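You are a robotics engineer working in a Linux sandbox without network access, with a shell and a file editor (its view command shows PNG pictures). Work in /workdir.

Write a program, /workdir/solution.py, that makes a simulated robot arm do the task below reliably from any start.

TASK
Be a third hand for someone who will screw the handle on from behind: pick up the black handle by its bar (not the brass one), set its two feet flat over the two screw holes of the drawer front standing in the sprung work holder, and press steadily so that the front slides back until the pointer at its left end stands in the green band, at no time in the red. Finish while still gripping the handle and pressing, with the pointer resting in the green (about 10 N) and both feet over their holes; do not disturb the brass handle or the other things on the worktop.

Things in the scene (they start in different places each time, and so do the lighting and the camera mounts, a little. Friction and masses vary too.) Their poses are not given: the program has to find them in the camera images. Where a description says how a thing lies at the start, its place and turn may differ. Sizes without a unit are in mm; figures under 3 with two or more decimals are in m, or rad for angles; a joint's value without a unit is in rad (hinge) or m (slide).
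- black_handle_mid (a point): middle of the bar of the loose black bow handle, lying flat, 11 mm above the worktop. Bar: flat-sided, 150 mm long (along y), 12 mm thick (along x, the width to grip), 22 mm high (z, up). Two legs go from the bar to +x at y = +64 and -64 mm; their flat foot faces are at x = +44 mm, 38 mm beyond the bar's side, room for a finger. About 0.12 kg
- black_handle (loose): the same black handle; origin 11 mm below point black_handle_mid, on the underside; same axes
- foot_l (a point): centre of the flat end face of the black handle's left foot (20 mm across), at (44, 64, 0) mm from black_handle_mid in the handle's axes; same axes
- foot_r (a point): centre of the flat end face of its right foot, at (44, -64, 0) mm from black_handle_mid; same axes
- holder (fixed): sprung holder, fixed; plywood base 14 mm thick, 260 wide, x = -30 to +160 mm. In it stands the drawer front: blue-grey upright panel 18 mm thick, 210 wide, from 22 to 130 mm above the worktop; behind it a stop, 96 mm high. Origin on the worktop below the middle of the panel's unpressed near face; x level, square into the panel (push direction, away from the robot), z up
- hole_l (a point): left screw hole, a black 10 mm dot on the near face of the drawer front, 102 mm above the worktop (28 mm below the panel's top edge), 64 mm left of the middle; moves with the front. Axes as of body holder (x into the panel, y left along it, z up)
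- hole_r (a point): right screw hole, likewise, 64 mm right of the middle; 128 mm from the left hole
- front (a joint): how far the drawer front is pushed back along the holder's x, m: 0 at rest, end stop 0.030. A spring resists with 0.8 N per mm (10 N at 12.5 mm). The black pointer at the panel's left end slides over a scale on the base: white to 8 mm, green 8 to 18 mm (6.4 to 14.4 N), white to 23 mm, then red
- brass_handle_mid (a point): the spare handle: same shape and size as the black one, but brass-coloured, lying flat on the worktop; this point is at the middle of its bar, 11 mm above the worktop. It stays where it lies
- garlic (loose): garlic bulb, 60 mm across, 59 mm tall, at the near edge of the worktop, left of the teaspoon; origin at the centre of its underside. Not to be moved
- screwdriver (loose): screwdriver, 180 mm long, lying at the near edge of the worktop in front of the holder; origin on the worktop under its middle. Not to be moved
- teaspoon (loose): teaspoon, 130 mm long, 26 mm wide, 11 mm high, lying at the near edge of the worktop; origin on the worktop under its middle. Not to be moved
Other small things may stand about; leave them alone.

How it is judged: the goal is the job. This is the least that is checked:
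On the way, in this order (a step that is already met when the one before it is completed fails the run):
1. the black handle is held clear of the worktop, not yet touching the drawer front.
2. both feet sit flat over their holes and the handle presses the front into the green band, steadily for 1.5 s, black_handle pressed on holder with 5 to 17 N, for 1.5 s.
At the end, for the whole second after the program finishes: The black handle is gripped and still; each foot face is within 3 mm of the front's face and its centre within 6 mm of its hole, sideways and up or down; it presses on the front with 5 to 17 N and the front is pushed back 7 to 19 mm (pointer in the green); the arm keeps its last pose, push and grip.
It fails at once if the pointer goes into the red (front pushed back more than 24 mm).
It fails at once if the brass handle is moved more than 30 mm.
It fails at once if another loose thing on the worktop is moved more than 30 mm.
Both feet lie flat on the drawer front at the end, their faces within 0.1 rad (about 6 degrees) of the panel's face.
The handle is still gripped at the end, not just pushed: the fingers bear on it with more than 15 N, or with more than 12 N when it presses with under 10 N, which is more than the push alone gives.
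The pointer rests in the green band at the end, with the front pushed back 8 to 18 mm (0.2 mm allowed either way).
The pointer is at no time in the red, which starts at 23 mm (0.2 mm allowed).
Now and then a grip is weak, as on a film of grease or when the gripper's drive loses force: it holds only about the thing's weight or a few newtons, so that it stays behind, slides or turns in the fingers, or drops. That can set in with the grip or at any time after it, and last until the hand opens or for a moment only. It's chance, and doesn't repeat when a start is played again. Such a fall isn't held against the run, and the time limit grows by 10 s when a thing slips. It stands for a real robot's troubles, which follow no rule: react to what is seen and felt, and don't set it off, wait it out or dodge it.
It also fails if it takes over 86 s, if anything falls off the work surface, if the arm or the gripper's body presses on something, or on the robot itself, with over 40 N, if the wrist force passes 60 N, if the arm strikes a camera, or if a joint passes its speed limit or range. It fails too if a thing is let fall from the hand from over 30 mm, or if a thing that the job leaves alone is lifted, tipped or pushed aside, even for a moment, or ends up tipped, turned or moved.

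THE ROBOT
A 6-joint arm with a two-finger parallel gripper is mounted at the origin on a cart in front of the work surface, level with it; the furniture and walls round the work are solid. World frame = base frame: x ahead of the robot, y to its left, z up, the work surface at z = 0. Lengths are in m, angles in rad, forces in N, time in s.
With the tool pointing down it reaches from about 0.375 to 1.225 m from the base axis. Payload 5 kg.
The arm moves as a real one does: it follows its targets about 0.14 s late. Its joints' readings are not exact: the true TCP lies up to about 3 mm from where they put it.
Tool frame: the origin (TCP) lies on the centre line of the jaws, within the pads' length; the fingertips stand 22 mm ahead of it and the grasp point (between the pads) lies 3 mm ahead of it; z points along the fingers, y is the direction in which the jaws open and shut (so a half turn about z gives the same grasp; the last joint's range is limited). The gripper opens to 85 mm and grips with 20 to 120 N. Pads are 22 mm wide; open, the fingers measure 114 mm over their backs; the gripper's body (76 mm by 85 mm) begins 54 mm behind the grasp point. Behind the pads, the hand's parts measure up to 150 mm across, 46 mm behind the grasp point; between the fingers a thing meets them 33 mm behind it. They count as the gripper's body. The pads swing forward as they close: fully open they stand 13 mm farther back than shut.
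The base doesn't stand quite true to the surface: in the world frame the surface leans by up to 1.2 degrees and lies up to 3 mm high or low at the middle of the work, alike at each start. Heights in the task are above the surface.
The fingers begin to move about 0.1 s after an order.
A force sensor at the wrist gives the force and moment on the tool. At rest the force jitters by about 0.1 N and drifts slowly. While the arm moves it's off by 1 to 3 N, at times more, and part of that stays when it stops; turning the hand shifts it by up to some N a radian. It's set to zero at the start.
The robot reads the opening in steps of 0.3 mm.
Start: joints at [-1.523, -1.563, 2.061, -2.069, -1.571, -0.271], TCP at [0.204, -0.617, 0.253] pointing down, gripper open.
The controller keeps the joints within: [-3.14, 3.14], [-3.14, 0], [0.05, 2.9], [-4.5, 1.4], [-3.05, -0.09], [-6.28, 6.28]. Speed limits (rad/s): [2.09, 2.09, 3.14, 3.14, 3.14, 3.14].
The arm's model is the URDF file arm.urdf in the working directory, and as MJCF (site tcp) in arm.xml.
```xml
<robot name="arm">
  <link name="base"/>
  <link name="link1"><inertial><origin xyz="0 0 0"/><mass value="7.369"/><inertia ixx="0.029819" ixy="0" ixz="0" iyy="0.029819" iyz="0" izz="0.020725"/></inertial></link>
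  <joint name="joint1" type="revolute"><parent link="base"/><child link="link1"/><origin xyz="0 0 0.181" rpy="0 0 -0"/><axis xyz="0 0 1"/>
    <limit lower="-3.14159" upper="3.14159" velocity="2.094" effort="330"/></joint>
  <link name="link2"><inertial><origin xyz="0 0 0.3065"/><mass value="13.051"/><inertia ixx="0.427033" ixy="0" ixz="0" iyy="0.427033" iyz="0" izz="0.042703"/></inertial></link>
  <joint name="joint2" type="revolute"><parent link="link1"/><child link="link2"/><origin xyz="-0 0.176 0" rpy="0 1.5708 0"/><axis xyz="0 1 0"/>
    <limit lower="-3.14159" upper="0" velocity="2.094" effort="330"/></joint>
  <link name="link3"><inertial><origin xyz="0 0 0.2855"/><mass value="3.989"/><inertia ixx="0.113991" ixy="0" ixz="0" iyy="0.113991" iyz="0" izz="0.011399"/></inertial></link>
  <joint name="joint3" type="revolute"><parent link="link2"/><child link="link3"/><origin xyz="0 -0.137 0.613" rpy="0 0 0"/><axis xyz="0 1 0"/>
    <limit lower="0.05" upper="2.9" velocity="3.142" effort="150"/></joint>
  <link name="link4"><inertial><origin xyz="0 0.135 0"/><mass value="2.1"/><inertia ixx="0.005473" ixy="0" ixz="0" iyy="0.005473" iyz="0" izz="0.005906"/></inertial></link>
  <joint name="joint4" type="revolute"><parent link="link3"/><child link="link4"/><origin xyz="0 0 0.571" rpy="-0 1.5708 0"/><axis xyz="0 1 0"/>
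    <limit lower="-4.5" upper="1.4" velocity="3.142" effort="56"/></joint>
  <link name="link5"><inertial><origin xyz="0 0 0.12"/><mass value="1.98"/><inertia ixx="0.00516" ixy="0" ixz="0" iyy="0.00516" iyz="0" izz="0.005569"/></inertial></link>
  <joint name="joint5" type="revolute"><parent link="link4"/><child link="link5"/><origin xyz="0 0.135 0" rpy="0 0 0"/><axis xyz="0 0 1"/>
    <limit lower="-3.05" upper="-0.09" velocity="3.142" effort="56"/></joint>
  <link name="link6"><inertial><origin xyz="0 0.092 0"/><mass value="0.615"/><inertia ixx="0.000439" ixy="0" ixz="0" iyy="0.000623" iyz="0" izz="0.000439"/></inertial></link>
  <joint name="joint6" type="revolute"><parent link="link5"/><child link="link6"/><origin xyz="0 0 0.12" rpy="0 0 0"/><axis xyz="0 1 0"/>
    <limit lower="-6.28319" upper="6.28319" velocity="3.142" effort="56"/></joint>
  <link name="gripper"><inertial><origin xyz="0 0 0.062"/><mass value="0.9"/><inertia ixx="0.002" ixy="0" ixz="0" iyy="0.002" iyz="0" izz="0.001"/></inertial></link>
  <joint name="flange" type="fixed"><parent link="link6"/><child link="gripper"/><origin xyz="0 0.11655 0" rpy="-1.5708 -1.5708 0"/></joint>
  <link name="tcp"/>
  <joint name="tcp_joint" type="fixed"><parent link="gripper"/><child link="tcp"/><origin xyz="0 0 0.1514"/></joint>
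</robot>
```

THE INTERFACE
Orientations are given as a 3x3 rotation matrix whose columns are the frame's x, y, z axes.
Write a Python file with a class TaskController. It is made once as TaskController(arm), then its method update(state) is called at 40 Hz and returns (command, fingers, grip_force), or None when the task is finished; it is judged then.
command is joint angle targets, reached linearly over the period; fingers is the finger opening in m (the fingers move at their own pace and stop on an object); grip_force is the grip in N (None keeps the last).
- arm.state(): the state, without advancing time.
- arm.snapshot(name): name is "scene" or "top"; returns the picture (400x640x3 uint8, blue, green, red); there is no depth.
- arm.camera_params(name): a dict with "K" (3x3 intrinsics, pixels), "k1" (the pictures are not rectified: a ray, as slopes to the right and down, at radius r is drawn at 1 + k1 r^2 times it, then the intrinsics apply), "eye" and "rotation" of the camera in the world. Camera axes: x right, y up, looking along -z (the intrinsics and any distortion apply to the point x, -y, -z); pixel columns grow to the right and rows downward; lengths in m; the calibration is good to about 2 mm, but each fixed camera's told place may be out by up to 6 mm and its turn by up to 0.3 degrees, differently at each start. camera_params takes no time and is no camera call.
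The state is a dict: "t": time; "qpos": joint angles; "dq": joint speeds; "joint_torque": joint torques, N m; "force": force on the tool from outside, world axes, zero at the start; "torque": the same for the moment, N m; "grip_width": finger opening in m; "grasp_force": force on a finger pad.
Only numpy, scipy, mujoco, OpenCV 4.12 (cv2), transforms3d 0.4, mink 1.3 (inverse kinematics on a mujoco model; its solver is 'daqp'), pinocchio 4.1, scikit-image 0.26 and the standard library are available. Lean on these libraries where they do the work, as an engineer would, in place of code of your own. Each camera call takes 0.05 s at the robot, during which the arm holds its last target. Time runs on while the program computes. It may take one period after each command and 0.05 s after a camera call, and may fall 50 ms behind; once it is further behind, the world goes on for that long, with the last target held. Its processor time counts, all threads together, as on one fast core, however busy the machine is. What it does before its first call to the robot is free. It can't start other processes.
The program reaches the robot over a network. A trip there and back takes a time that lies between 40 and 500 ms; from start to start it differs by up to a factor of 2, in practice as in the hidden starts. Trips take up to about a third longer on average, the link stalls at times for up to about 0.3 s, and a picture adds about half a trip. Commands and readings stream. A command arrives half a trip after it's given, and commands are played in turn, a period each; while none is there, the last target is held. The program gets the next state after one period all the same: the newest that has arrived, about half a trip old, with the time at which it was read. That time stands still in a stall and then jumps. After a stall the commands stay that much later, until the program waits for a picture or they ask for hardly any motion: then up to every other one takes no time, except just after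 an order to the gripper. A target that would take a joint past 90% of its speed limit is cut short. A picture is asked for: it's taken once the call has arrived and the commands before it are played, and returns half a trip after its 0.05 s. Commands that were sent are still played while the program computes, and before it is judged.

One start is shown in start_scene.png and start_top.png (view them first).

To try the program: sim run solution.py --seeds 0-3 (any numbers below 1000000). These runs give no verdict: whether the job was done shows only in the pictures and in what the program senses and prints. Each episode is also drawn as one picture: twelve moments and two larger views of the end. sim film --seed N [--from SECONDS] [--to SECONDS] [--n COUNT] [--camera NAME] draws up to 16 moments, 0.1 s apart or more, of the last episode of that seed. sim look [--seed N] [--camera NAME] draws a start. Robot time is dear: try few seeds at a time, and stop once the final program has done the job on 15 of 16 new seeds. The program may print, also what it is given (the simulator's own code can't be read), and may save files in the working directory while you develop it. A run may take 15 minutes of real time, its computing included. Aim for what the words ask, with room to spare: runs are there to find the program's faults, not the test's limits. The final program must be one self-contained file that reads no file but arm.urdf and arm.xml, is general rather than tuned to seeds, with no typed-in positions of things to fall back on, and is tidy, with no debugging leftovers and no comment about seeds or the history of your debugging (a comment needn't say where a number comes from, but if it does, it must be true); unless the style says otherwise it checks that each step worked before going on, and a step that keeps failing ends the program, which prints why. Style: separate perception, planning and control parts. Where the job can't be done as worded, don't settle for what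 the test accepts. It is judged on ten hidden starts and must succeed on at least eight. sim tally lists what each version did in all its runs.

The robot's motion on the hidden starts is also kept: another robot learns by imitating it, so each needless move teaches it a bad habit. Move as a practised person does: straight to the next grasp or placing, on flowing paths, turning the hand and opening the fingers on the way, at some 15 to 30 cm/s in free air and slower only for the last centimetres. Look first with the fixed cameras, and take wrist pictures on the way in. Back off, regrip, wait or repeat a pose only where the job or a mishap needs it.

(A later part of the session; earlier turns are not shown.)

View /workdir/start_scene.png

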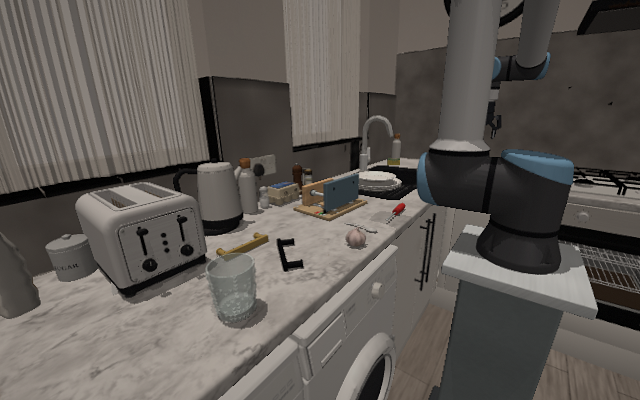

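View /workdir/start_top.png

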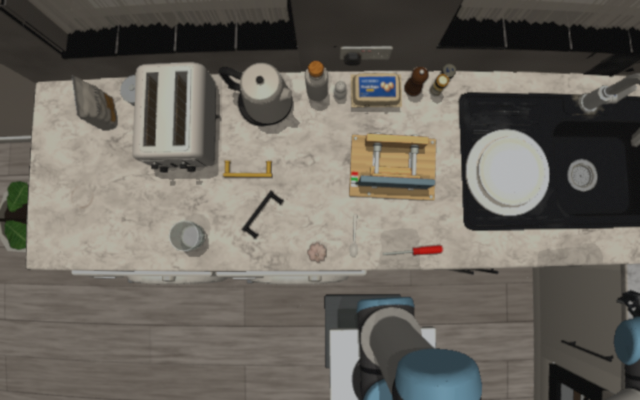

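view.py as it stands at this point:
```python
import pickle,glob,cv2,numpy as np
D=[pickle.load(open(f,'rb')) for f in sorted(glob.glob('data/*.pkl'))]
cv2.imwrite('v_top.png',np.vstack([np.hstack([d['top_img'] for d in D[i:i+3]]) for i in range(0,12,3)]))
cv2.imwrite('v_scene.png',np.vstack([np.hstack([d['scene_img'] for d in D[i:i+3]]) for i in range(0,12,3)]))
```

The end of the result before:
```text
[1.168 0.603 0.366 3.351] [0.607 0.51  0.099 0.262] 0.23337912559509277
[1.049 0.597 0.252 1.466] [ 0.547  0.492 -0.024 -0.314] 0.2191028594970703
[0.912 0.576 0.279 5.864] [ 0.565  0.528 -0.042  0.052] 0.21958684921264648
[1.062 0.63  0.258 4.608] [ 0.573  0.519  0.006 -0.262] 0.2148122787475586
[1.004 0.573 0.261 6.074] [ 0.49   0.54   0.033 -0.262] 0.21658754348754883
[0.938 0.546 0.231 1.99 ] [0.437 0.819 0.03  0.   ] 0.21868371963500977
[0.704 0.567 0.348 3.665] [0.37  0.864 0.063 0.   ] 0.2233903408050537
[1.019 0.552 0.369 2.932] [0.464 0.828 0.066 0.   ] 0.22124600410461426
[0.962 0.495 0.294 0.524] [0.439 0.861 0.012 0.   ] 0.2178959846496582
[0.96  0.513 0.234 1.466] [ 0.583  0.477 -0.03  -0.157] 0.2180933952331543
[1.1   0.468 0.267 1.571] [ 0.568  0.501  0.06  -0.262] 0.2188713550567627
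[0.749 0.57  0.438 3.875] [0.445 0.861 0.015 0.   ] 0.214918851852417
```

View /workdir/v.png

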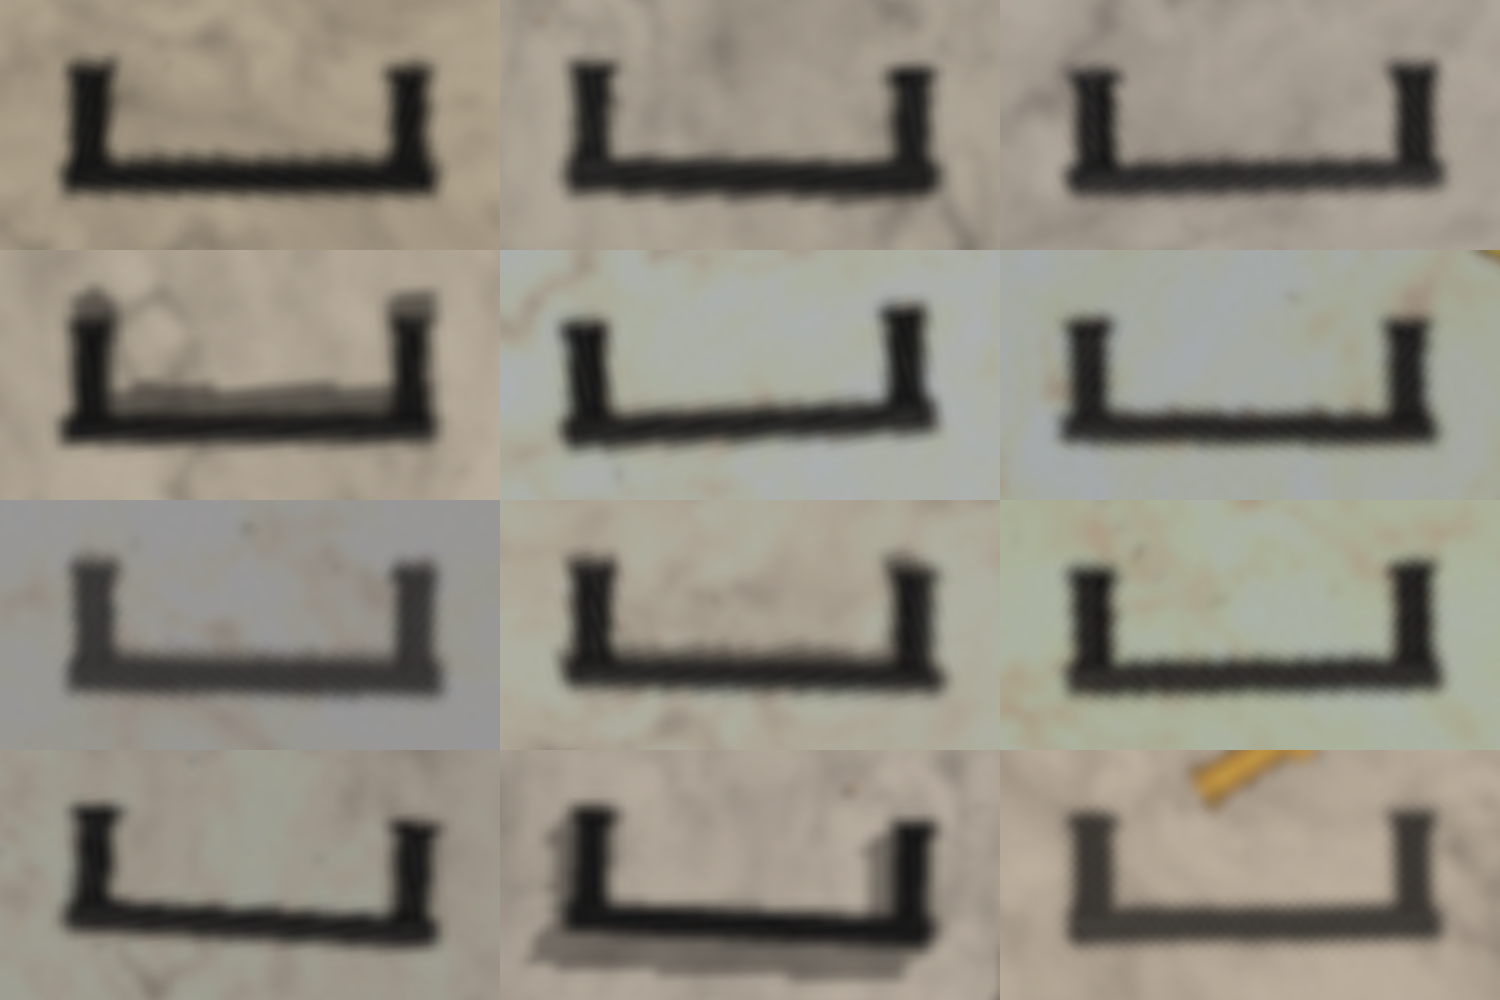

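```bash
cd /workdir; mkdir -p parts; cat > parts/a_head.py <<'E'
"""Hold the black handle against the drawer front, feet over the holes, pressing with about 10 N.

Perception fits the known shapes of the handle and the holder to both fixed cameras.
Planning makes smooth tool paths that keep clear of the things seen.
Control runs the steps in order and checks each one by sight and by feel.
"""
from collections import namedtuple
from itertools import product
from pathlib import Path

import cv2
import mink
import mujoco
import numpy as np
from scipy.interpolate import BSpline
from scipy.ndimage import gaussian_filter1d
from scipy.optimize import least_squares
from scipy.spatial.transform import Rotation

PERIOD = 0.025

# The handle, in the frame at the middle of its bar.
BAR_HALF = np.array([0.006, 0.075, 0.011])
FOOT_X, FOOT_Y, FOOT_RADIUS, LEG_RADIUS = 0.044, 0.064, 0.010, 0.007
FEET = np.array([[FOOT_X, FOOT_Y, 0.0], [FOOT_X, -FOOT_Y, 0.0]])

# The holder, in its own frame.
PANEL = np.array([[0.0, -0.105, 0.022], [0.018, 0.105, 0.130]])
BASE = np.array([[-0.030, -0.130, 0.0], [0.160, 0.130, 0.014]])
HOLE_Z = 0.102
HOLES = np.array([[0.0, FOOT_Y, HOLE_Z], [0.0, -FOOT_Y, HOLE_Z]])
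SPRING = 800.0


class StepFailed(Exception):
    """A step cannot be done; the message says why."""


def pose(position=(0, 0, 0), turn=(0, 0, 0)):
    """4x4 transform from a position and a rotation vector."""
    T = np.eye(4)
    T[:3, :3] = cv2.Rodrigues(np.array(turn, float))[0]
    T[:3, 3] = position
    return T


def flat_pose(x, y, yaw, z=0.0):
    return pose((x, y, z), (0, 0, yaw))


def apply(T, points):
    return np.asarray(points) @ T[:3, :3].T + T[:3, 3]


def inverse(T):
    return np.linalg.inv(T)


def turn_of(T):
    return Rotation.from_matrix(T[:3, :3]).as_rotvec()


def yaw_of(T):
    return np.arctan2(T[1, 0], T[0, 0])

E
cat > parts/b_perc.py <<'E'

# ---------------------------------------------------------------------------------- perception

def box(low, high):
    return np.array(list(product(*zip(low, high))))


def rod(x0, x1, y, radius):
    """Corners of a twelve-sided rod along x."""
    angles = np.linspace(0, 2 * np.pi, 12, endpoint=False)
    return np.array([(x, y + radius * np.cos(a), radius * np.sin(a)) for x in (x0, x1) for a in angles])


# A convex part: its corners, and the mix of blue, green and red that rises from it to its surroundings.
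Part = namedtuple("Part", "corners contrast")
DARK, BLUE, YELLOW = (0.33, 0.33, 0.33), (-1.0, 0.0, 1.0), (1.0, -0.4, -0.6)


def handle_parts(contrast):
    shapes = [box(-BAR_HALF, BAR_HALF)]
    for y in (FOOT_Y, -FOOT_Y):
        shapes += [rod(BAR_HALF[0], FOOT_X - 0.004, y, LEG_RADIUS), rod(FOOT_X - 0.004, FOOT_X, y, FOOT_RADIUS)]
    return [Part(shape, contrast) for shape in shapes]


BLACK_PARTS, BRASS_PARTS = handle_parts(DARK), handle_parts(YELLOW)
PANEL_PART, BASE_PART = Part(box(*PANEL), None), Part(box(*BASE), YELLOW)
STOP = box((0.120, -0.100, 0.014), (0.160, 0.100, 0.100))


class Camera:
    def __init__(self, K, k1, frame):
        self.K, self.k1, self.frame = K, k1, frame

    @classmethod
    def from_params(cls, params):
        frame = np.eye(4)
        frame[:3, :3], frame[:3, 3] = params["rotation"], params["eye"]
        return cls(np.asarray(params["K"]), params["k1"], frame)

    def nudged(self, error):
        return Camera(self.K, self.k1, self.frame @ pose(error[:3], error[3:]))

    def project(self, points):
        local = (points - self.frame[:3, 3]) @ self.frame[:3, :3]
        slopes = local[..., :2] / local[..., 2:] * (-1, 1)
        stretch = 1 + self.k1 * (slopes ** 2).sum(-1, keepdims=True)
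        return slopes * stretch * np.diag(self.K)[:2] + self.K[:2, 2]


def sample(image, pixels):
    return cv2.remap(image, pixels.astype(np.float32), None, cv2.INTER_LINEAR, borderMode=cv2.BORDER_REPLICATE)


class PlanView:
    """The top picture redrawn as maps of the worktop, in which shapes are searched for at every turn."""
    CELL = 0.004
    XS, YS = np.arange(0.32, 0.92, CELL), np.arange(-0.36, 0.64, CELL)
    GRID = np.stack(np.meshgrid(XS, YS, indexing="ij"), -1)
    HANDLE_SHAPE = [(-BAR_HALF[:2], BAR_HALF[:2])] + [((0, y - 0.008), (FOOT_X, y + 0.008)) for y in FEET[:, 1]]

    def __init__(self, camera, image):
        self.camera, self.image = camera, np.log(image + 10.0)
        self.worktop = np.median(self._map(0.0), axis=(0, 1))

    def _map(self, height):
        points = np.dstack([self.GRID, np.full(self.GRID.shape[:2], height)])
        return sample(self.image, self.camera.project(points))

    def _tint(self, height):
        """Log colour at a height, relative to the worktop's."""
        return self._map(height) - self.worktop

    def _yellowness(self, height):
        tint = self._tint(height)
        return np.clip(tint[..., 2] - tint[..., 0], -0.25, 0.4)

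    def _match(self, feature, rectangles, yaw):
        """For each place: the feature's mean inside the turned shape, less its mean on a rim round it."""
        cells = int(np.linalg.norm(np.abs(rectangles).max((0, 1))) / self.CELL) + 4
        axis = np.arange(-cells, cells + 1) * self.CELL
        local = np.stack(np.meshgrid(axis, axis, indexing="ij"), -1) @ flat_pose(0, 0, yaw)[:2, :2]
        gap = np.min([np.maximum(low - local, local - high).max(-1) for low, high in rectangles], axis=0)
        inside, rim = gap < 0, (gap > 0.002) & (gap < 0.012)
        return cv2.filter2D(feature, -1, (inside / inside.sum() - rim / rim.sum()).astype(np.float32))

    def _best(self, score_at, yaws):
        scores = np.array([score_at(yaw) for yaw in yaws])
        k, i, j = np.unravel_index(scores.argmax(), scores.shape)
        return scores[k, i, j], np.array([*self.GRID[i, j], yaws[k]])

    def holder(self):
        """Score and (x, y, yaw) of the best blue panel on a yellow base."""
        blue, wood = -self._yellowness(PANEL[1, 2]), self._yellowness(BASE[1, 2])
        return self._best(lambda yaw: np.minimum(self._match(blue, [PANEL[:, :2]], yaw),
                                                 2 * self._match(wood, [BASE[:, :2]], yaw)),
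                          np.radians(np.arange(-42, 43, 3)))

    def black_handle(self):
        dark = -self._tint(BAR_HALF[2])[..., 2]
        return self._best(lambda yaw: self._match(dark, self.HANDLE_SHAPE, yaw), np.radians(np.arange(0, 360, 6)))

    def brass_handle(self):
        yellow = self._yellowness(BAR_HALF[2])
        return self._best(lambda yaw: self._match(yellow, self.HANDLE_SHAPE, yaw), np.radians(np.arange(0, 360, 8)))


# Model points, and for each the pixel where it was seen, the direction in which that counts, and a weight.
Matches = namedtuple("Matches", "points pixels normals weights")


def covered(pixels, hull, margin):
    """Which pixels lie inside a convex, anticlockwise outline grown by a margin."""
    sides = np.roll(hull, -1, axis=0) - hull
    normals = sides[:, ::-1] * (1, -1) / np.linalg.norm(sides, axis=1, keepdims=True)
    return ((pixels[:, None] - hull) * normals).sum(-1).max(1) < margin


def hull_of(camera, corners):
    pixels = camera.project(corners)
    order = cv2.convexHull(pixels.astype(np.float32), returnPoints=False).ravel()
    return order, pixels[order]


def outline(camera, T, part, blockers):
    """Points on a part's visible outline, and the outward directions there in the picture."""
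    order, hull = hull_of(camera, apply(T, part.corners))
    points, normals = [np.empty((0, 3))], [np.empty((0, 2))]
    for a, b, side in zip(order, np.roll(order, -1), np.roll(hull, -1, axis=0) - hull):
        length = np.linalg.norm(side)
        if length > 2.0:
            along = np.linspace(1, length - 1, int(length / 1.5))[:, None] / length if length > 3 else [[0.5]]
            points.append(part.corners[a] + along * (part.corners[b] - part.corners[a]))
            normals.append(np.tile(side[::-1] * (1, -1) / length, (len(along), 1)))
    points, normals = np.vstack(points), np.vstack(normals)
    pixels = camera.project(apply(T, points))
    clear = np.ones(len(points), bool)
    for corners in blockers:
        clear &= ~covered(pixels + normals, hull_of(camera, corners)[1], 0.7)
    return points[clear], normals[clear]


def edge_strength(image, pixels, normals, offsets, contrast):
    """How sharply the colour changes across an outline, at offsets along its normals."""
    spots = pixels[:, None] + offsets[None, :, None] * normals[:, None]
    step = sample(image, spots + 0.6 * normals[:, None]) - sample(image, spots - 0.6 * normals[:, None])
    return np.linalg.norm(step, axis=-1) / np.sqrt(3) if contrast is None else step @ contrast


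def match_edges(camera, image, T, part, blockers, reach):
    """Pair a part's outline with the strongest edges within reach (pixels) of it."""
    points, normals = outline(camera, T, part, blockers)
    if not len(points):
        return Matches(points, normals, normals, np.empty(0))
    pixels = camera.project(apply(T, points))
    offsets = np.arange(-reach, reach + 0.01, 0.125)
    strength = gaussian_filter1d(edge_strength(image, pixels, normals, offsets, part.contrast), 2.5, mode="nearest")
    peak = strength.argmax(1)
    weights = np.clip(strength.max(1) / 12 - 0.25, 0, 1) * (peak > 0) * (peak < len(offsets) - 1)
    return Matches(points, pixels + offsets[peak, None] * normals, normals, weights)


def match_handle(camera, image, T, parts, reach, blockers=()):
    return [match_edges(camera, image, T, part,
                        [apply(T, other.corners) for other in parts if other is not part] + list(blockers), reach)
            for part in parts]


def match_holder(camera, image, T, reach):
    return [match_edges(camera, image, T, PANEL_PART, [], reach),
            match_edges(camera, image, T, BASE_PART, [apply(T, PANEL_PART.corners), apply(T, STOP)], reach)]


def match_holes(camera, image, T):
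    """Pair the screw holes with the dark dots near them."""
    found = []
    window = np.stack(np.meshgrid(np.arange(-2, 3), np.arange(-2, 3)), -1)
    for hole in HOLES:
        pixels = np.round(camera.project(apply(T, hole))).astype(int) + window
        grey = image[pixels[..., 1], pixels[..., 0]].mean(-1)
        dark = np.clip(0.92 - grey / np.median(grey), 0, None)
        if dark.max() > 0.12:
            centre = (pixels * dark[..., None]).sum((0, 1)) / dark.sum()
            found.append(Matches(np.array([hole] * 2), np.array([centre] * 2), np.eye(2), np.full(2, 3.0)))
    return found


def joined(matches):
    return Matches(*map(np.concatenate, zip(*matches)))


def misfit(camera, T, matches):
    """Distances in pixels between model points and where they were seen."""
    return ((camera.project(apply(T, matches.points)) - matches.pixels) * matches.normals).sum(1)


def support(camera, T, matches):
    """Share of an outline that has an edge of the picture on it."""
    return np.mean((matches.weights > 0.3) & (np.abs(misfit(camera, T, matches)) < 0.8)) if len(matches.points) else 0.0


def adjust(layout, find_matches, spread, reaches):
    """Fit unknowns, which lie about zero with the given spread, to the pictures.

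    layout(x) lists (camera, body pose) pairs, and find_matches(pairs, reach) gives the matches of each pair.
    Returns the unknowns and the support of each pair.
    """
    scaled = np.zeros(len(spread))
    for reach in reaches:
        pairs = layout(scaled * spread)
        matches = find_matches(pairs, reach)
        weights = [m.weights / np.sqrt(1 + (misfit(*pair, m) / (0.4 * reach)) ** 4) for pair, m in zip(pairs, matches)]

        def residuals(s):
            misses = [w * misfit(*pair, m) / 0.7 for pair, m, w in zip(layout(s * spread), matches, weights)]
            return np.concatenate(misses + [s])

        scaled = least_squares(residuals, scaled, max_nfev=2).x
    return scaled * spread, [support(*pair, m) for pair, m in zip(layout(scaled * spread), matches)]


class Perception:
    """Finds the things, and keeps the cameras corrected so that both agree on where they are."""
    CAMERAS = ("top", "scene")
    CAMERA_SPREAD = [0.003] * 3 + [0.0025] * 3
    SURFACE_SPREAD = [0.002, 0.010, 0.010]
    PLACE_SPREAD = [0.02, 0.02, 0.2]
    WORK_MIDDLE = pose((0.6, 0.15, 0.0))

    def __init__(self, params):
        self.cameras = [Camera.from_params(params[name]) for name in self.CAMERAS]
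        self.surface = self.holder = self.black = self.brass = None

    def survey(self, images):
        """Find the worktop's plane, the holder and both handles."""
        plan = PlanView(self.cameras[0], images[0])
        scores, places = zip(plan.holder(), plan.black_handle(), plan.brass_handle())
        self.scores = scores

        def unpack(x):
            cameras = [camera.nudged(error) for camera, error in zip(self.cameras, x[:12].reshape(2, 6))]
            surface = self.WORK_MIDDLE @ pose((0, 0, x[12]), (x[13], x[14], 0)) @ inverse(self.WORK_MIDDLE)
            bodies = [surface @ flat_pose(*(place + shift), z)
                      for place, shift, z in zip(places, x[15:].reshape(3, 3), (0, BAR_HALF[2], BAR_HALF[2]))]
            return cameras, surface, bodies

        def layout(x):
            cameras, _, bodies = unpack(x)
            return list(product(cameras, bodies))

        def find_matches(pairs, reach):
            found = []
            for image, (camera, holder), (_, black), (_, brass) in zip(images, pairs[0::3], pairs[1::3], pairs[2::3]):
                holes = match_holes(camera, image, holder) if image is images[1] and reach < 2 else []
                found += [joined(match_holder(camera, image, holder, reach) + holes),
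                          joined(match_handle(camera, image, black, BLACK_PARTS, reach)),
                          joined(match_handle(camera, image, brass, BRASS_PARTS, reach))]
            self.dbg = (pairs, found)
            return found

        spread = np.array(self.CAMERA_SPREAD * 2 + self.SURFACE_SPREAD + self.PLACE_SPREAD * 3)
        x, supports = adjust(layout, find_matches, spread, (5, 4, 3, 2, 1.5, 1.5))
        self.x, self.supports = x, supports
        self.cameras, self.surface, (self.holder, self.black, self.brass) = unpack(x)
E
cat > t_survey.py <<'E'
import pickle,glob,time,sys
exec(open('parts/a_head.py').read()+open('parts/b_perc.py').read())
np.set_printoptions(suppress=True,linewidth=200,precision=2)
D=[pickle.load(open(f,'rb')) for f in sorted(glob.glob('data/*.pkl'))]
def draw(img,pairs,ms,S=7,box=None):
    px=np.vstack([c.project(apply(T,m.points)) for (c,T),m in zip(pairs,ms)])
    o=np.round((px.min(0)+px.max(0))/2-np.array(box)/2).astype(int)
    im=cv2.resize(img[o[1]:o[1]+box[1],o[0]:o[0]+box[0]],None,fx=S,fy=S,interpolation=cv2.INTER_NEAREST).astype(np.uint8)
    for (c,T),m in zip(pairs,ms):
        for p,q,w in zip(c.project(apply(T,m.points)),m.pixels,m.weights):
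            f=lambda p:tuple(((p-o+.5)*S).astype(int).tolist())
            cv2.circle(im,f(p),1,(0,0,255),-1)
            if w>.3: cv2.circle(im,f(q),1,(0,255,0),-1)
    return im
X=[];V=[]
if __name__=='__main__':
  for d in D:
    P=Perception(d); t=time.process_time(); ims=[d[n+'_img'].astype(np.float32) for n in P.CAMERAS]
    P.survey(ims); X.append(P.x)
    print(np.array(P.scores),np.array(P.supports),'cam',P.x[:12]*1e3,'surf',P.x[12]*1e3,np.degrees(P.x[13:15]),round(time.process_time()-t,2))
    pr,ms=P.dbg
    V.append(np.hstack([draw(ims[0],pr[:3],ms[:3],5,(210,110)),draw(ims[1],pr[3:],ms[3:],5,(160,110))]))
  X=np.array(X); print(X.mean(0)[:15]*1e3,X.std(0)[:15]*1e3)
  cv2.imwrite('v.png',np.vstack([V[i] for i in (0,6,10)]))
E
OMP_NUM_THREADS=1 python t_survey.py
```

View /workdir/v.png

```text
[0.51 1.1  0.34] [0.8  1.   0.84 0.79 0.86 0.92] cam [ 4.14  3.61  7.26  3.27 -4.85  0.71 -0.04  1.22  6.91  0.87 -0.58 -0.72] surf -4.840397801281695 [ 0.57 -0.26] 0.63
[0.45 1.01 0.37] [0.97 0.99 0.87 0.35 0.52 0.84] cam [ 1.41  0.27  7.73 -1.93 -3.43  0.57 -1.38 -0.71  1.2  -0.78  1.46 -3.12] surf -3.3225540155748226 [-0.16 -0.1 ] 0.58
[0.49 0.87 0.37] [1.   1.   0.91 0.66 0.97 0.99] cam [-0.54  2.31  7.48  2.25 -1.39 -0.71  2.11  0.49  1.34 -0.68 -0.14 -0.6 ] surf -3.806150075441778 [ 0.36 -0.27] 0.58
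[0.43 1.01 0.38] [0.96 0.99 0.99 0.79 0.79 0.95] cam [ 1.36  0.53  3.65 -0.67 -2.38  0.05 -0.6   4.15  3.02  2.84  0.77 -1.1 ] surf -3.819223348398814 [ 0.51 -0.45] 0.59
[0.45 0.96 0.39] [0.99 1.   0.99 0.65 0.86 0.94] cam [ 2.09  3.59  7.78  2.7  -3.5   1.78  1.12 -0.94  4.23 -1.16 -1.71 -1.87] surf -3.8509051193081985 [ 0.24 -0.29] 0.61
[0.31 0.89 0.36] [0.96 1.   0.69 0.44 0.97 0.83] cam [ 1.52  3.74  7.62  2.56 -1.9   0.51  1.7  -0.73  3.93 -0.09 -1.29 -0.83] surf -3.712702747871819 [ 0.2  -0.57] 0.61
[0.32 0.66 0.38] [0.98 1.   0.71 0.75 0.84 0.85] cam [-0.33  2.6   6.45  1.11 -1.93  0.55  2.21 -0.86  1.11 -1.2  -1.06 -2.03] surf -2.7254120925589373 [ 0.48 -0.42] 0.61
[0.35 0.97 0.37] [0.98 0.99 0.81 0.91 0.88 1.  ] cam [ 1.68 -1.12  7.58 -0.38 -3.25  0.14 -2.65  1.95  1.52 -0.08  1.57  0.1 ] surf -4.32556531182731 [ 0.47 -0.52] 0.59
[0.38 0.93 0.38] [1.   1.   0.69 0.46 0.82 0.69] cam [-0.05  2.19  7.19  2.18 -2.27  0.37  1.57 -1.26  1.02 -2.12 -0.75 -1.02] surf -2.8904586096314917 [ 0.55 -0.29] 0.6
[0.49 0.92 0.38] [0.97 1.   0.71 0.32 0.25 0.83] cam [ 0.3  -0.03  8.09  0.93 -3.68 -1.75 -0.6   1.68  0.84 -2.34  2.57 -0.79] surf -4.416245249318803 [-0.15 -0.47] 0.62
[0.41 1.1  0.41] [0.99 1.   0.71 0.92 0.89 1.  ] cam [ 1.35  3.11  5.53  2.12 -2.21  0.45  1.38  0.13  3.59 -0.11 -0.83 -1.03] surf -3.1873866225191803 [ 0.12 -0.42] 0.65
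[0.35 0.71 0.37] [0.98 1.   1.   0.79 0.78 0.97] cam [ 2.08  2.49  8.61  1.1  -2.75 -1.25  0.26 -1.4   3.02 -0.13  1.3  -0.39] surf -3.7387489380196253 [ 0.55 -0.64] 0.66
[ 1.25  1.94  7.08  1.27 -2.79  0.12  0.42  0.31  2.64 -0.42  0.11 -1.12 -3.72  5.44 -6.87] [1.24 1.56 1.28 1.5  0.93 0.91 1.46 1.6  1.75 1.31 1.31 0.82 0.6  4.4  2.55]
```

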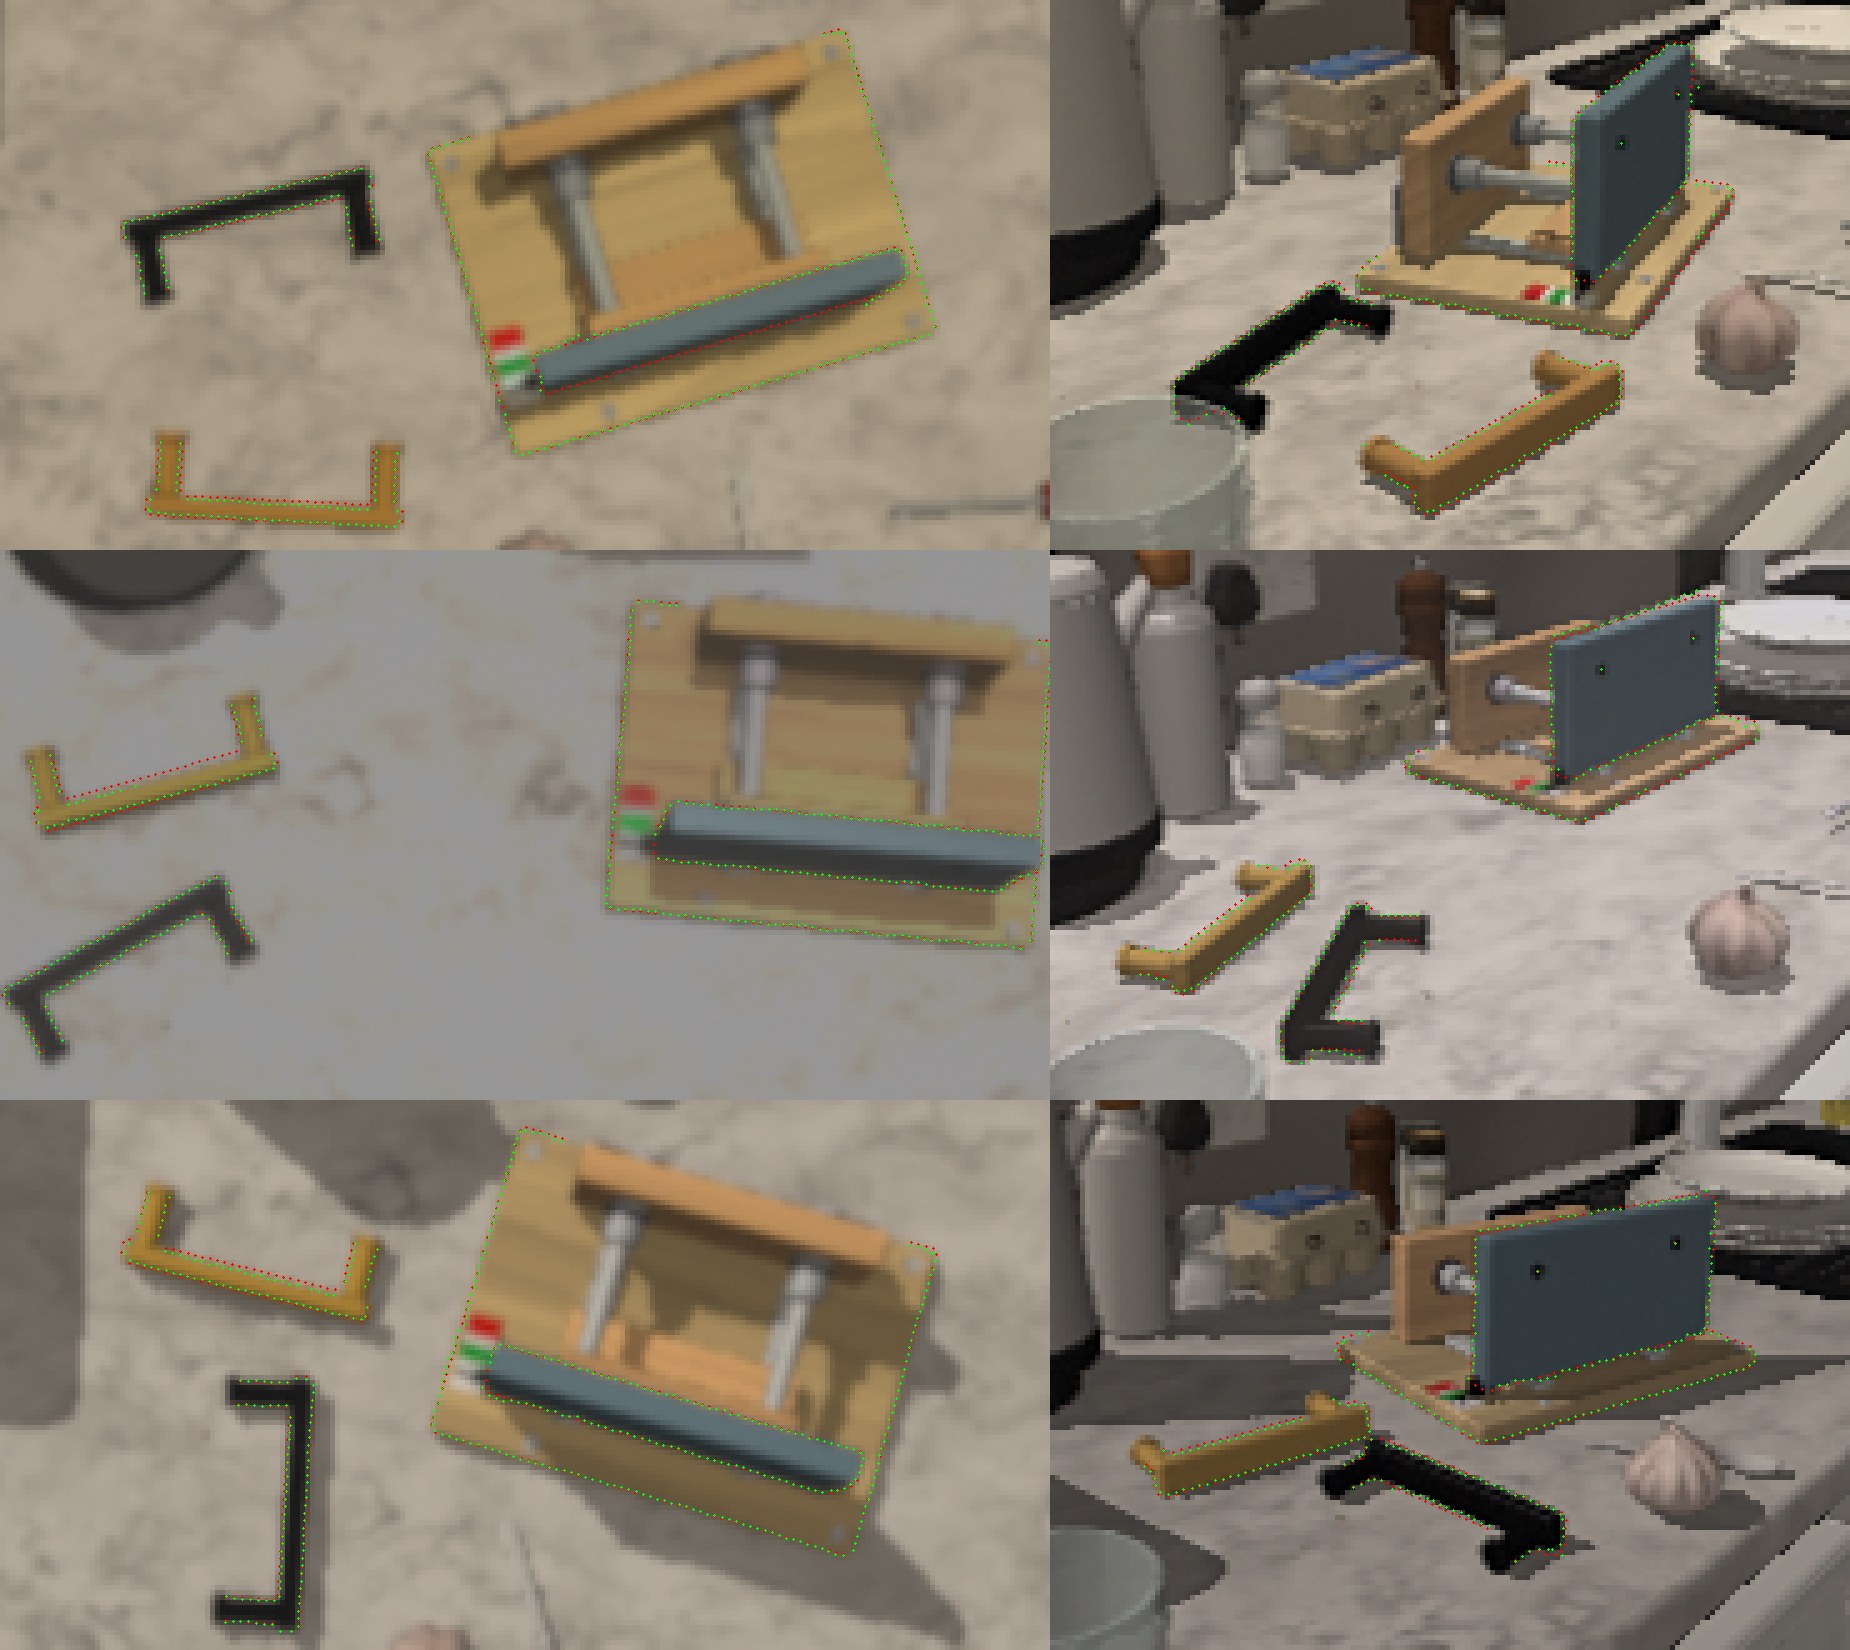

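```bash
cd /workdir; python - <<'E'
s=open('parts/b_perc.py').read()
s=s.replace('''def box(low, high):
    return np.array(list(product(*zip(low, high))))
''','''def box(low, high, bevel=0.0):
    """Corners of a box, its edges bevelled."""
    corners = np.array(list(product(*zip(low, high))))
    inward = np.sign(corners.mean(0) - corners) * bevel
    return np.unique(np.vstack([corners + inward * across for across in 1 - np.eye(3)]), axis=0)
''')
s=s.replace("box(-BAR_HALF, BAR_HALF)]","box(-BAR_HALF, BAR_HALF, 0.001)]")
s=s.replace("Part(box(*PANEL), None), Part(box(*BASE), YELLOW)","Part(box(*PANEL, 0.002), None), Part(box(*BASE, 0.002), YELLOW)")
s=s.replace("DARK, BLUE, YELLOW = (0.33, 0.33, 0.33), (-1.0, 0.0, 1.0), (1.0, -0.4, -0.6)","DARK, YELLOW = np.float32([0.33, 0.33, 0.33]), np.float32([1.0, -0.4, -0.6])")
a=s.index("# Model points, and for each"); b=s.index("def covered")
s=s[:a]+'''# Model points; for each the pixel where it was seen, the direction in which that counts, and a weight.
# swell is how far, in pixels, blur and shading may have moved all of them outwards or inwards.
Matches = namedtuple("Matches", "points pixels normals weights swell")


'''+s[b:]
a=s.index("def edge_strength"); b=s.index("def match_holes")
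s=s[:a]+'''def handle_outlines(camera, T, parts, blockers=()):
    """The handle's visible outline as a list of (points, normals, contrast)."""
    pieces = [outline(camera, T, part, [apply(T, p.corners) for p in parts if p is not part] + list(blockers))
              for part in parts]
    return [(*map(np.vstack, zip(*pieces)), parts[0].contrast)]


def holder_outlines(camera, T):
    before_base = [apply(T, PANEL_PART.corners), apply(T, STOP)]
    return [(*outline(camera, T, PANEL_PART, []), PANEL_PART.contrast),
            (*outline(camera, T, BASE_PART, before_base), BASE_PART.contrast)]


def edge_strength(image, spots, normals, contrast):
    """How sharply the colour changes across an outline, with a row of spots for each of its points."""
    step = sample(image, spots + 0.6 * normals[:, None]) - sample(image, spots - 0.6 * normals[:, None])
    return np.linalg.norm(step, axis=-1) / np.sqrt(3) if contrast is None else step @ contrast


def match_edges(camera, image, T, outlines, reach):
    """Slide a body's outlines by up to reach pixels onto the picture's edges, then pair them point by point."""
    outlines = [(points, camera.project(apply(T, points)), *rest) for points, *rest in outlines if len(points)]
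    if not outlines:
        return []
    shifts = np.array(list(product(np.linspace(-reach, reach, 2 * reach + 1), repeat=2)))
    score = sum(np.tanh(edge_strength(image, pixels[:, None] + shifts, normals, contrast) / 40).sum(0)
                for _, pixels, normals, contrast in outlines)
    offsets = np.arange(-1.5, 1.51, 0.125)
    found = []
    for points, pixels, normals, contrast in outlines:
        spots = (pixels + shifts[score.argmax()])[:, None] + offsets[:, None] * normals[:, None]
        strength = gaussian_filter1d(edge_strength(image, spots, normals, contrast), 2.5, mode="nearest")
        peak = strength.argmax(1)
        weights = np.clip(strength.max(1) / 12 - 0.25, 0, 1) * (peak > 0) * (peak < len(offsets) - 1)
        found.append(Matches(points, spots[np.arange(len(peak)), peak], normals, weights, 0.3))
    return found


'''+s[b:]
s=s.replace("np.eye(2), np.full(2, 3.0)))","np.eye(2), np.full(2, 3.0), 0.0))")
a=s.index("def joined"); b=s.index("def misfit")
s=s[:a]+s[b:]
a=s.index("def support"); b=s.index("class Perception")
s=s[:a]+'''def support(camera, T, groups):
    """Share of a body's outline that has an edge of the picture on it."""
    good = [(m.weights > 0.3) & (np.abs(misfit(camera, T, m)) < 0.9) for m in groups]
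    return np.concatenate(good).mean() if good else 0.0


def adjust(layout, find_matches, spread, reaches):
    """Fit unknowns, which lie about zero with the given spread, to the pictures.

    layout(x) lists views as (camera, body pose); find_matches(views, reach) lists the groups of matches in each.
    Returns the unknowns and the support in each view.
    """
    def residuals(scaled):
        views, terms = layout(scaled * spread), [scaled]
        for k, m, weights in weighted:
            miss = misfit(*views[k], m)
            swell = m.swell * (weights ** 2 @ miss) / (1 + m.swell ** 2 * (weights @ weights))
            terms += [weights * (miss - swell * m.swell), [swell]]
        return np.concatenate(terms)

    fitted = np.zeros(len(spread))
    for reach in reaches:
        start = layout(fitted * spread)
        groups = find_matches(start, reach)
        weighted = [(k, m, m.weights / 0.7 / np.sqrt(1 + (misfit(*start[k], m) / (0.8 + reach)) ** 4))
                    for k, in_view in enumerate(groups) for m in in_view]
        fitted = least_squares(residuals, fitted, max_nfev=2, x_scale=1.0, method="lm").x
    return fitted * spread, [support(*view, in_view) for view, in_view in zip(layout(fitted * spread), groups)]


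'''+s[b:]
s=s.replace('''fitted = least_squares(residuals, fitted, max_nfev=2, x_scale=1.0, method="lm").x''','''fitted = fitted - np.linalg.lstsq(approx_fprime(fitted, residuals, 1e-4), residuals(fitted))[0]''')
a=s.index("        def find_matches(pairs"); b=s.index("        spread = np.array(self.CAMERA")
s=s[:a]+'''        def find_matches(views, reach):
            found = []
            for image, (camera, holder), (_, black), (_, brass) in zip(images, views[0::3], views[1::3], views[2::3]):
                holes = match_holes(camera, image, holder) if image is images[1] and reach == 0 else []
                found += [match_edges(camera, image, holder, holder_outlines(camera, holder), reach) + holes,
                          match_edges(camera, image, black, handle_outlines(camera, black, BLACK_PARTS), reach),
                          match_edges(camera, image, brass, handle_outlines(camera, brass, BRASS_PARTS), reach)]
            self.dbg = (views, found)
            return found

'''+s[b:]
s=s.replace("(5, 4, 3, 2, 1.5, 1.5)","(7, 3, 1, 0, 0)")
open('parts/b_perc.py','w').write(s)
h=open('parts/a_head.py').read().replace("import least_squares","import approx_fprime"); open('parts/a_head.py','w').write(h)
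t=open('t_survey.py').read()
t=t.replace("    px=np.vstack(","    pairs,ms=zip(*[(p,m) for p,g in zip(pairs,ms) for m in g])\n    px=np.vstack(")
open('t_survey.py','w').write(t)
E
OMP_NUM_THREADS=1 python t_survey.py
```

```text
[0.51 1.1  0.34] [0.81 1.   1.   0.8  0.91 1.  ] cam [ 2.72  2.33  0.7   2.   -2.46  0.41  0.09  1.56  4.85  1.87 -0.62  0.04] surf -1.7363662954941652 [0.64 0.04] 0.52
[0.45 1.01 0.37] [0.99 0.99 1.   0.77 0.84 1.  ] cam [ 1.33 -1.35  0.25 -2.58 -0.71  0.67 -2.13  0.52  0.49  2.36  0.74 -0.64] surf -0.37415401104982443 [0.83 0.18] 0.5
[0.49 0.87 0.37] [1.   1.   1.   0.67 0.97 1.  ] cam [-1.54  1.06  1.13  0.84  1.07 -0.71  2.06  0.41 -0.55  0.5  -0.44  0.02] surf -0.6492514543384442 [0.35 0.06] 0.49
[0.43 1.01 0.38] [0.94 1.   1.   0.8  0.94 1.  ] cam [ 0.34 -1.46 -0.09 -1.52 -0.39  1.   -1.34  4.42  0.7   3.3  -0.23 -0.2 ] surf -1.8576438822895887 [ 0.7  -0.02] 0.49
[0.45 0.96 0.39] [0.99 1.   1.   0.67 0.95 0.98] cam [ 0.88  1.99  1.71  1.46 -1.21  1.77  0.97 -0.89  2.06 -0.3  -1.98 -1.17] surf -0.7845298539076102 [0.31 0.11] 0.49
[0.31 0.89 0.36] [0.96 1.   0.99 0.47 0.98 0.84] cam [ 0.21  2.31  1.56  1.74 -0.14  0.34  1.77 -0.42  1.92  0.28 -1.38 -0.16] surf -0.8440503144442417 [ 0.31 -0.15] 0.49
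[0.32 0.66 0.38] [0.98 1.   0.88 0.72 0.84 1.  ] cam [-0.72  1.46  0.81  1.14 -0.41  0.68  1.78 -0.29  0.25 -0.64 -1.49 -0.61] surf -0.30956382654617093 [ 0.46 -0.17] 0.49
[0.35 0.97 0.37] [0.99 1.   0.99 0.92 0.92 1.  ] cam [ 0.68 -2.61  2.73 -1.66 -0.94  0.42 -3.06  1.64 -0.57  0.87  1.13  0.71] surf -1.7315706571213623 [ 0.61 -0.15] 0.5
[0.38 0.93 0.38] [1.   1.   0.99 0.48 0.83 1.  ] cam [-0.3   1.04  1.47  1.68 -0.64  0.43  1.16 -1.01  0.23 -1.49 -1.1   0.12] surf -0.3042865971385448 [ 0.41 -0.08] 0.48
[0.49 0.92 0.38] [0.99 1.   1.   0.48 0.84 1.  ] cam [-0.33 -0.7   1.25 -1.04 -0.55 -1.88 -0.47  2.49 -0.06  1.8   2.26  0.16] surf -1.58546789816535 [0.68 0.01] 0.48
[0.41 1.1  0.41] [0.99 1.   0.99 0.93 0.97 1.  ] cam [-0.23  1.29  0.47  1.03  0.09  0.46  1.25  0.26  0.93  0.55 -1.18 -0.15] surf -0.5279348620552903 [0.44 0.01] 0.49
[0.35 0.71 0.37] [0.98 1.   1.   0.81 0.82 1.  ] cam [ 0.69  0.44  1.27  0.16 -0.79 -0.69 -0.14 -0.42  0.83  0.29  0.66  0.38] surf -0.5158613192823178 [ 0.53 -0.12] 0.48
[ 0.31  0.48  1.1   0.27 -0.59  0.24  0.16  0.69  0.92  0.78 -0.3  -0.13 -0.94  9.1  -0.43] [1.04 1.56 0.72 1.5  0.79 0.9  1.58 1.52 1.42 1.29 1.21 0.48 0.59 2.85 1.91]
```

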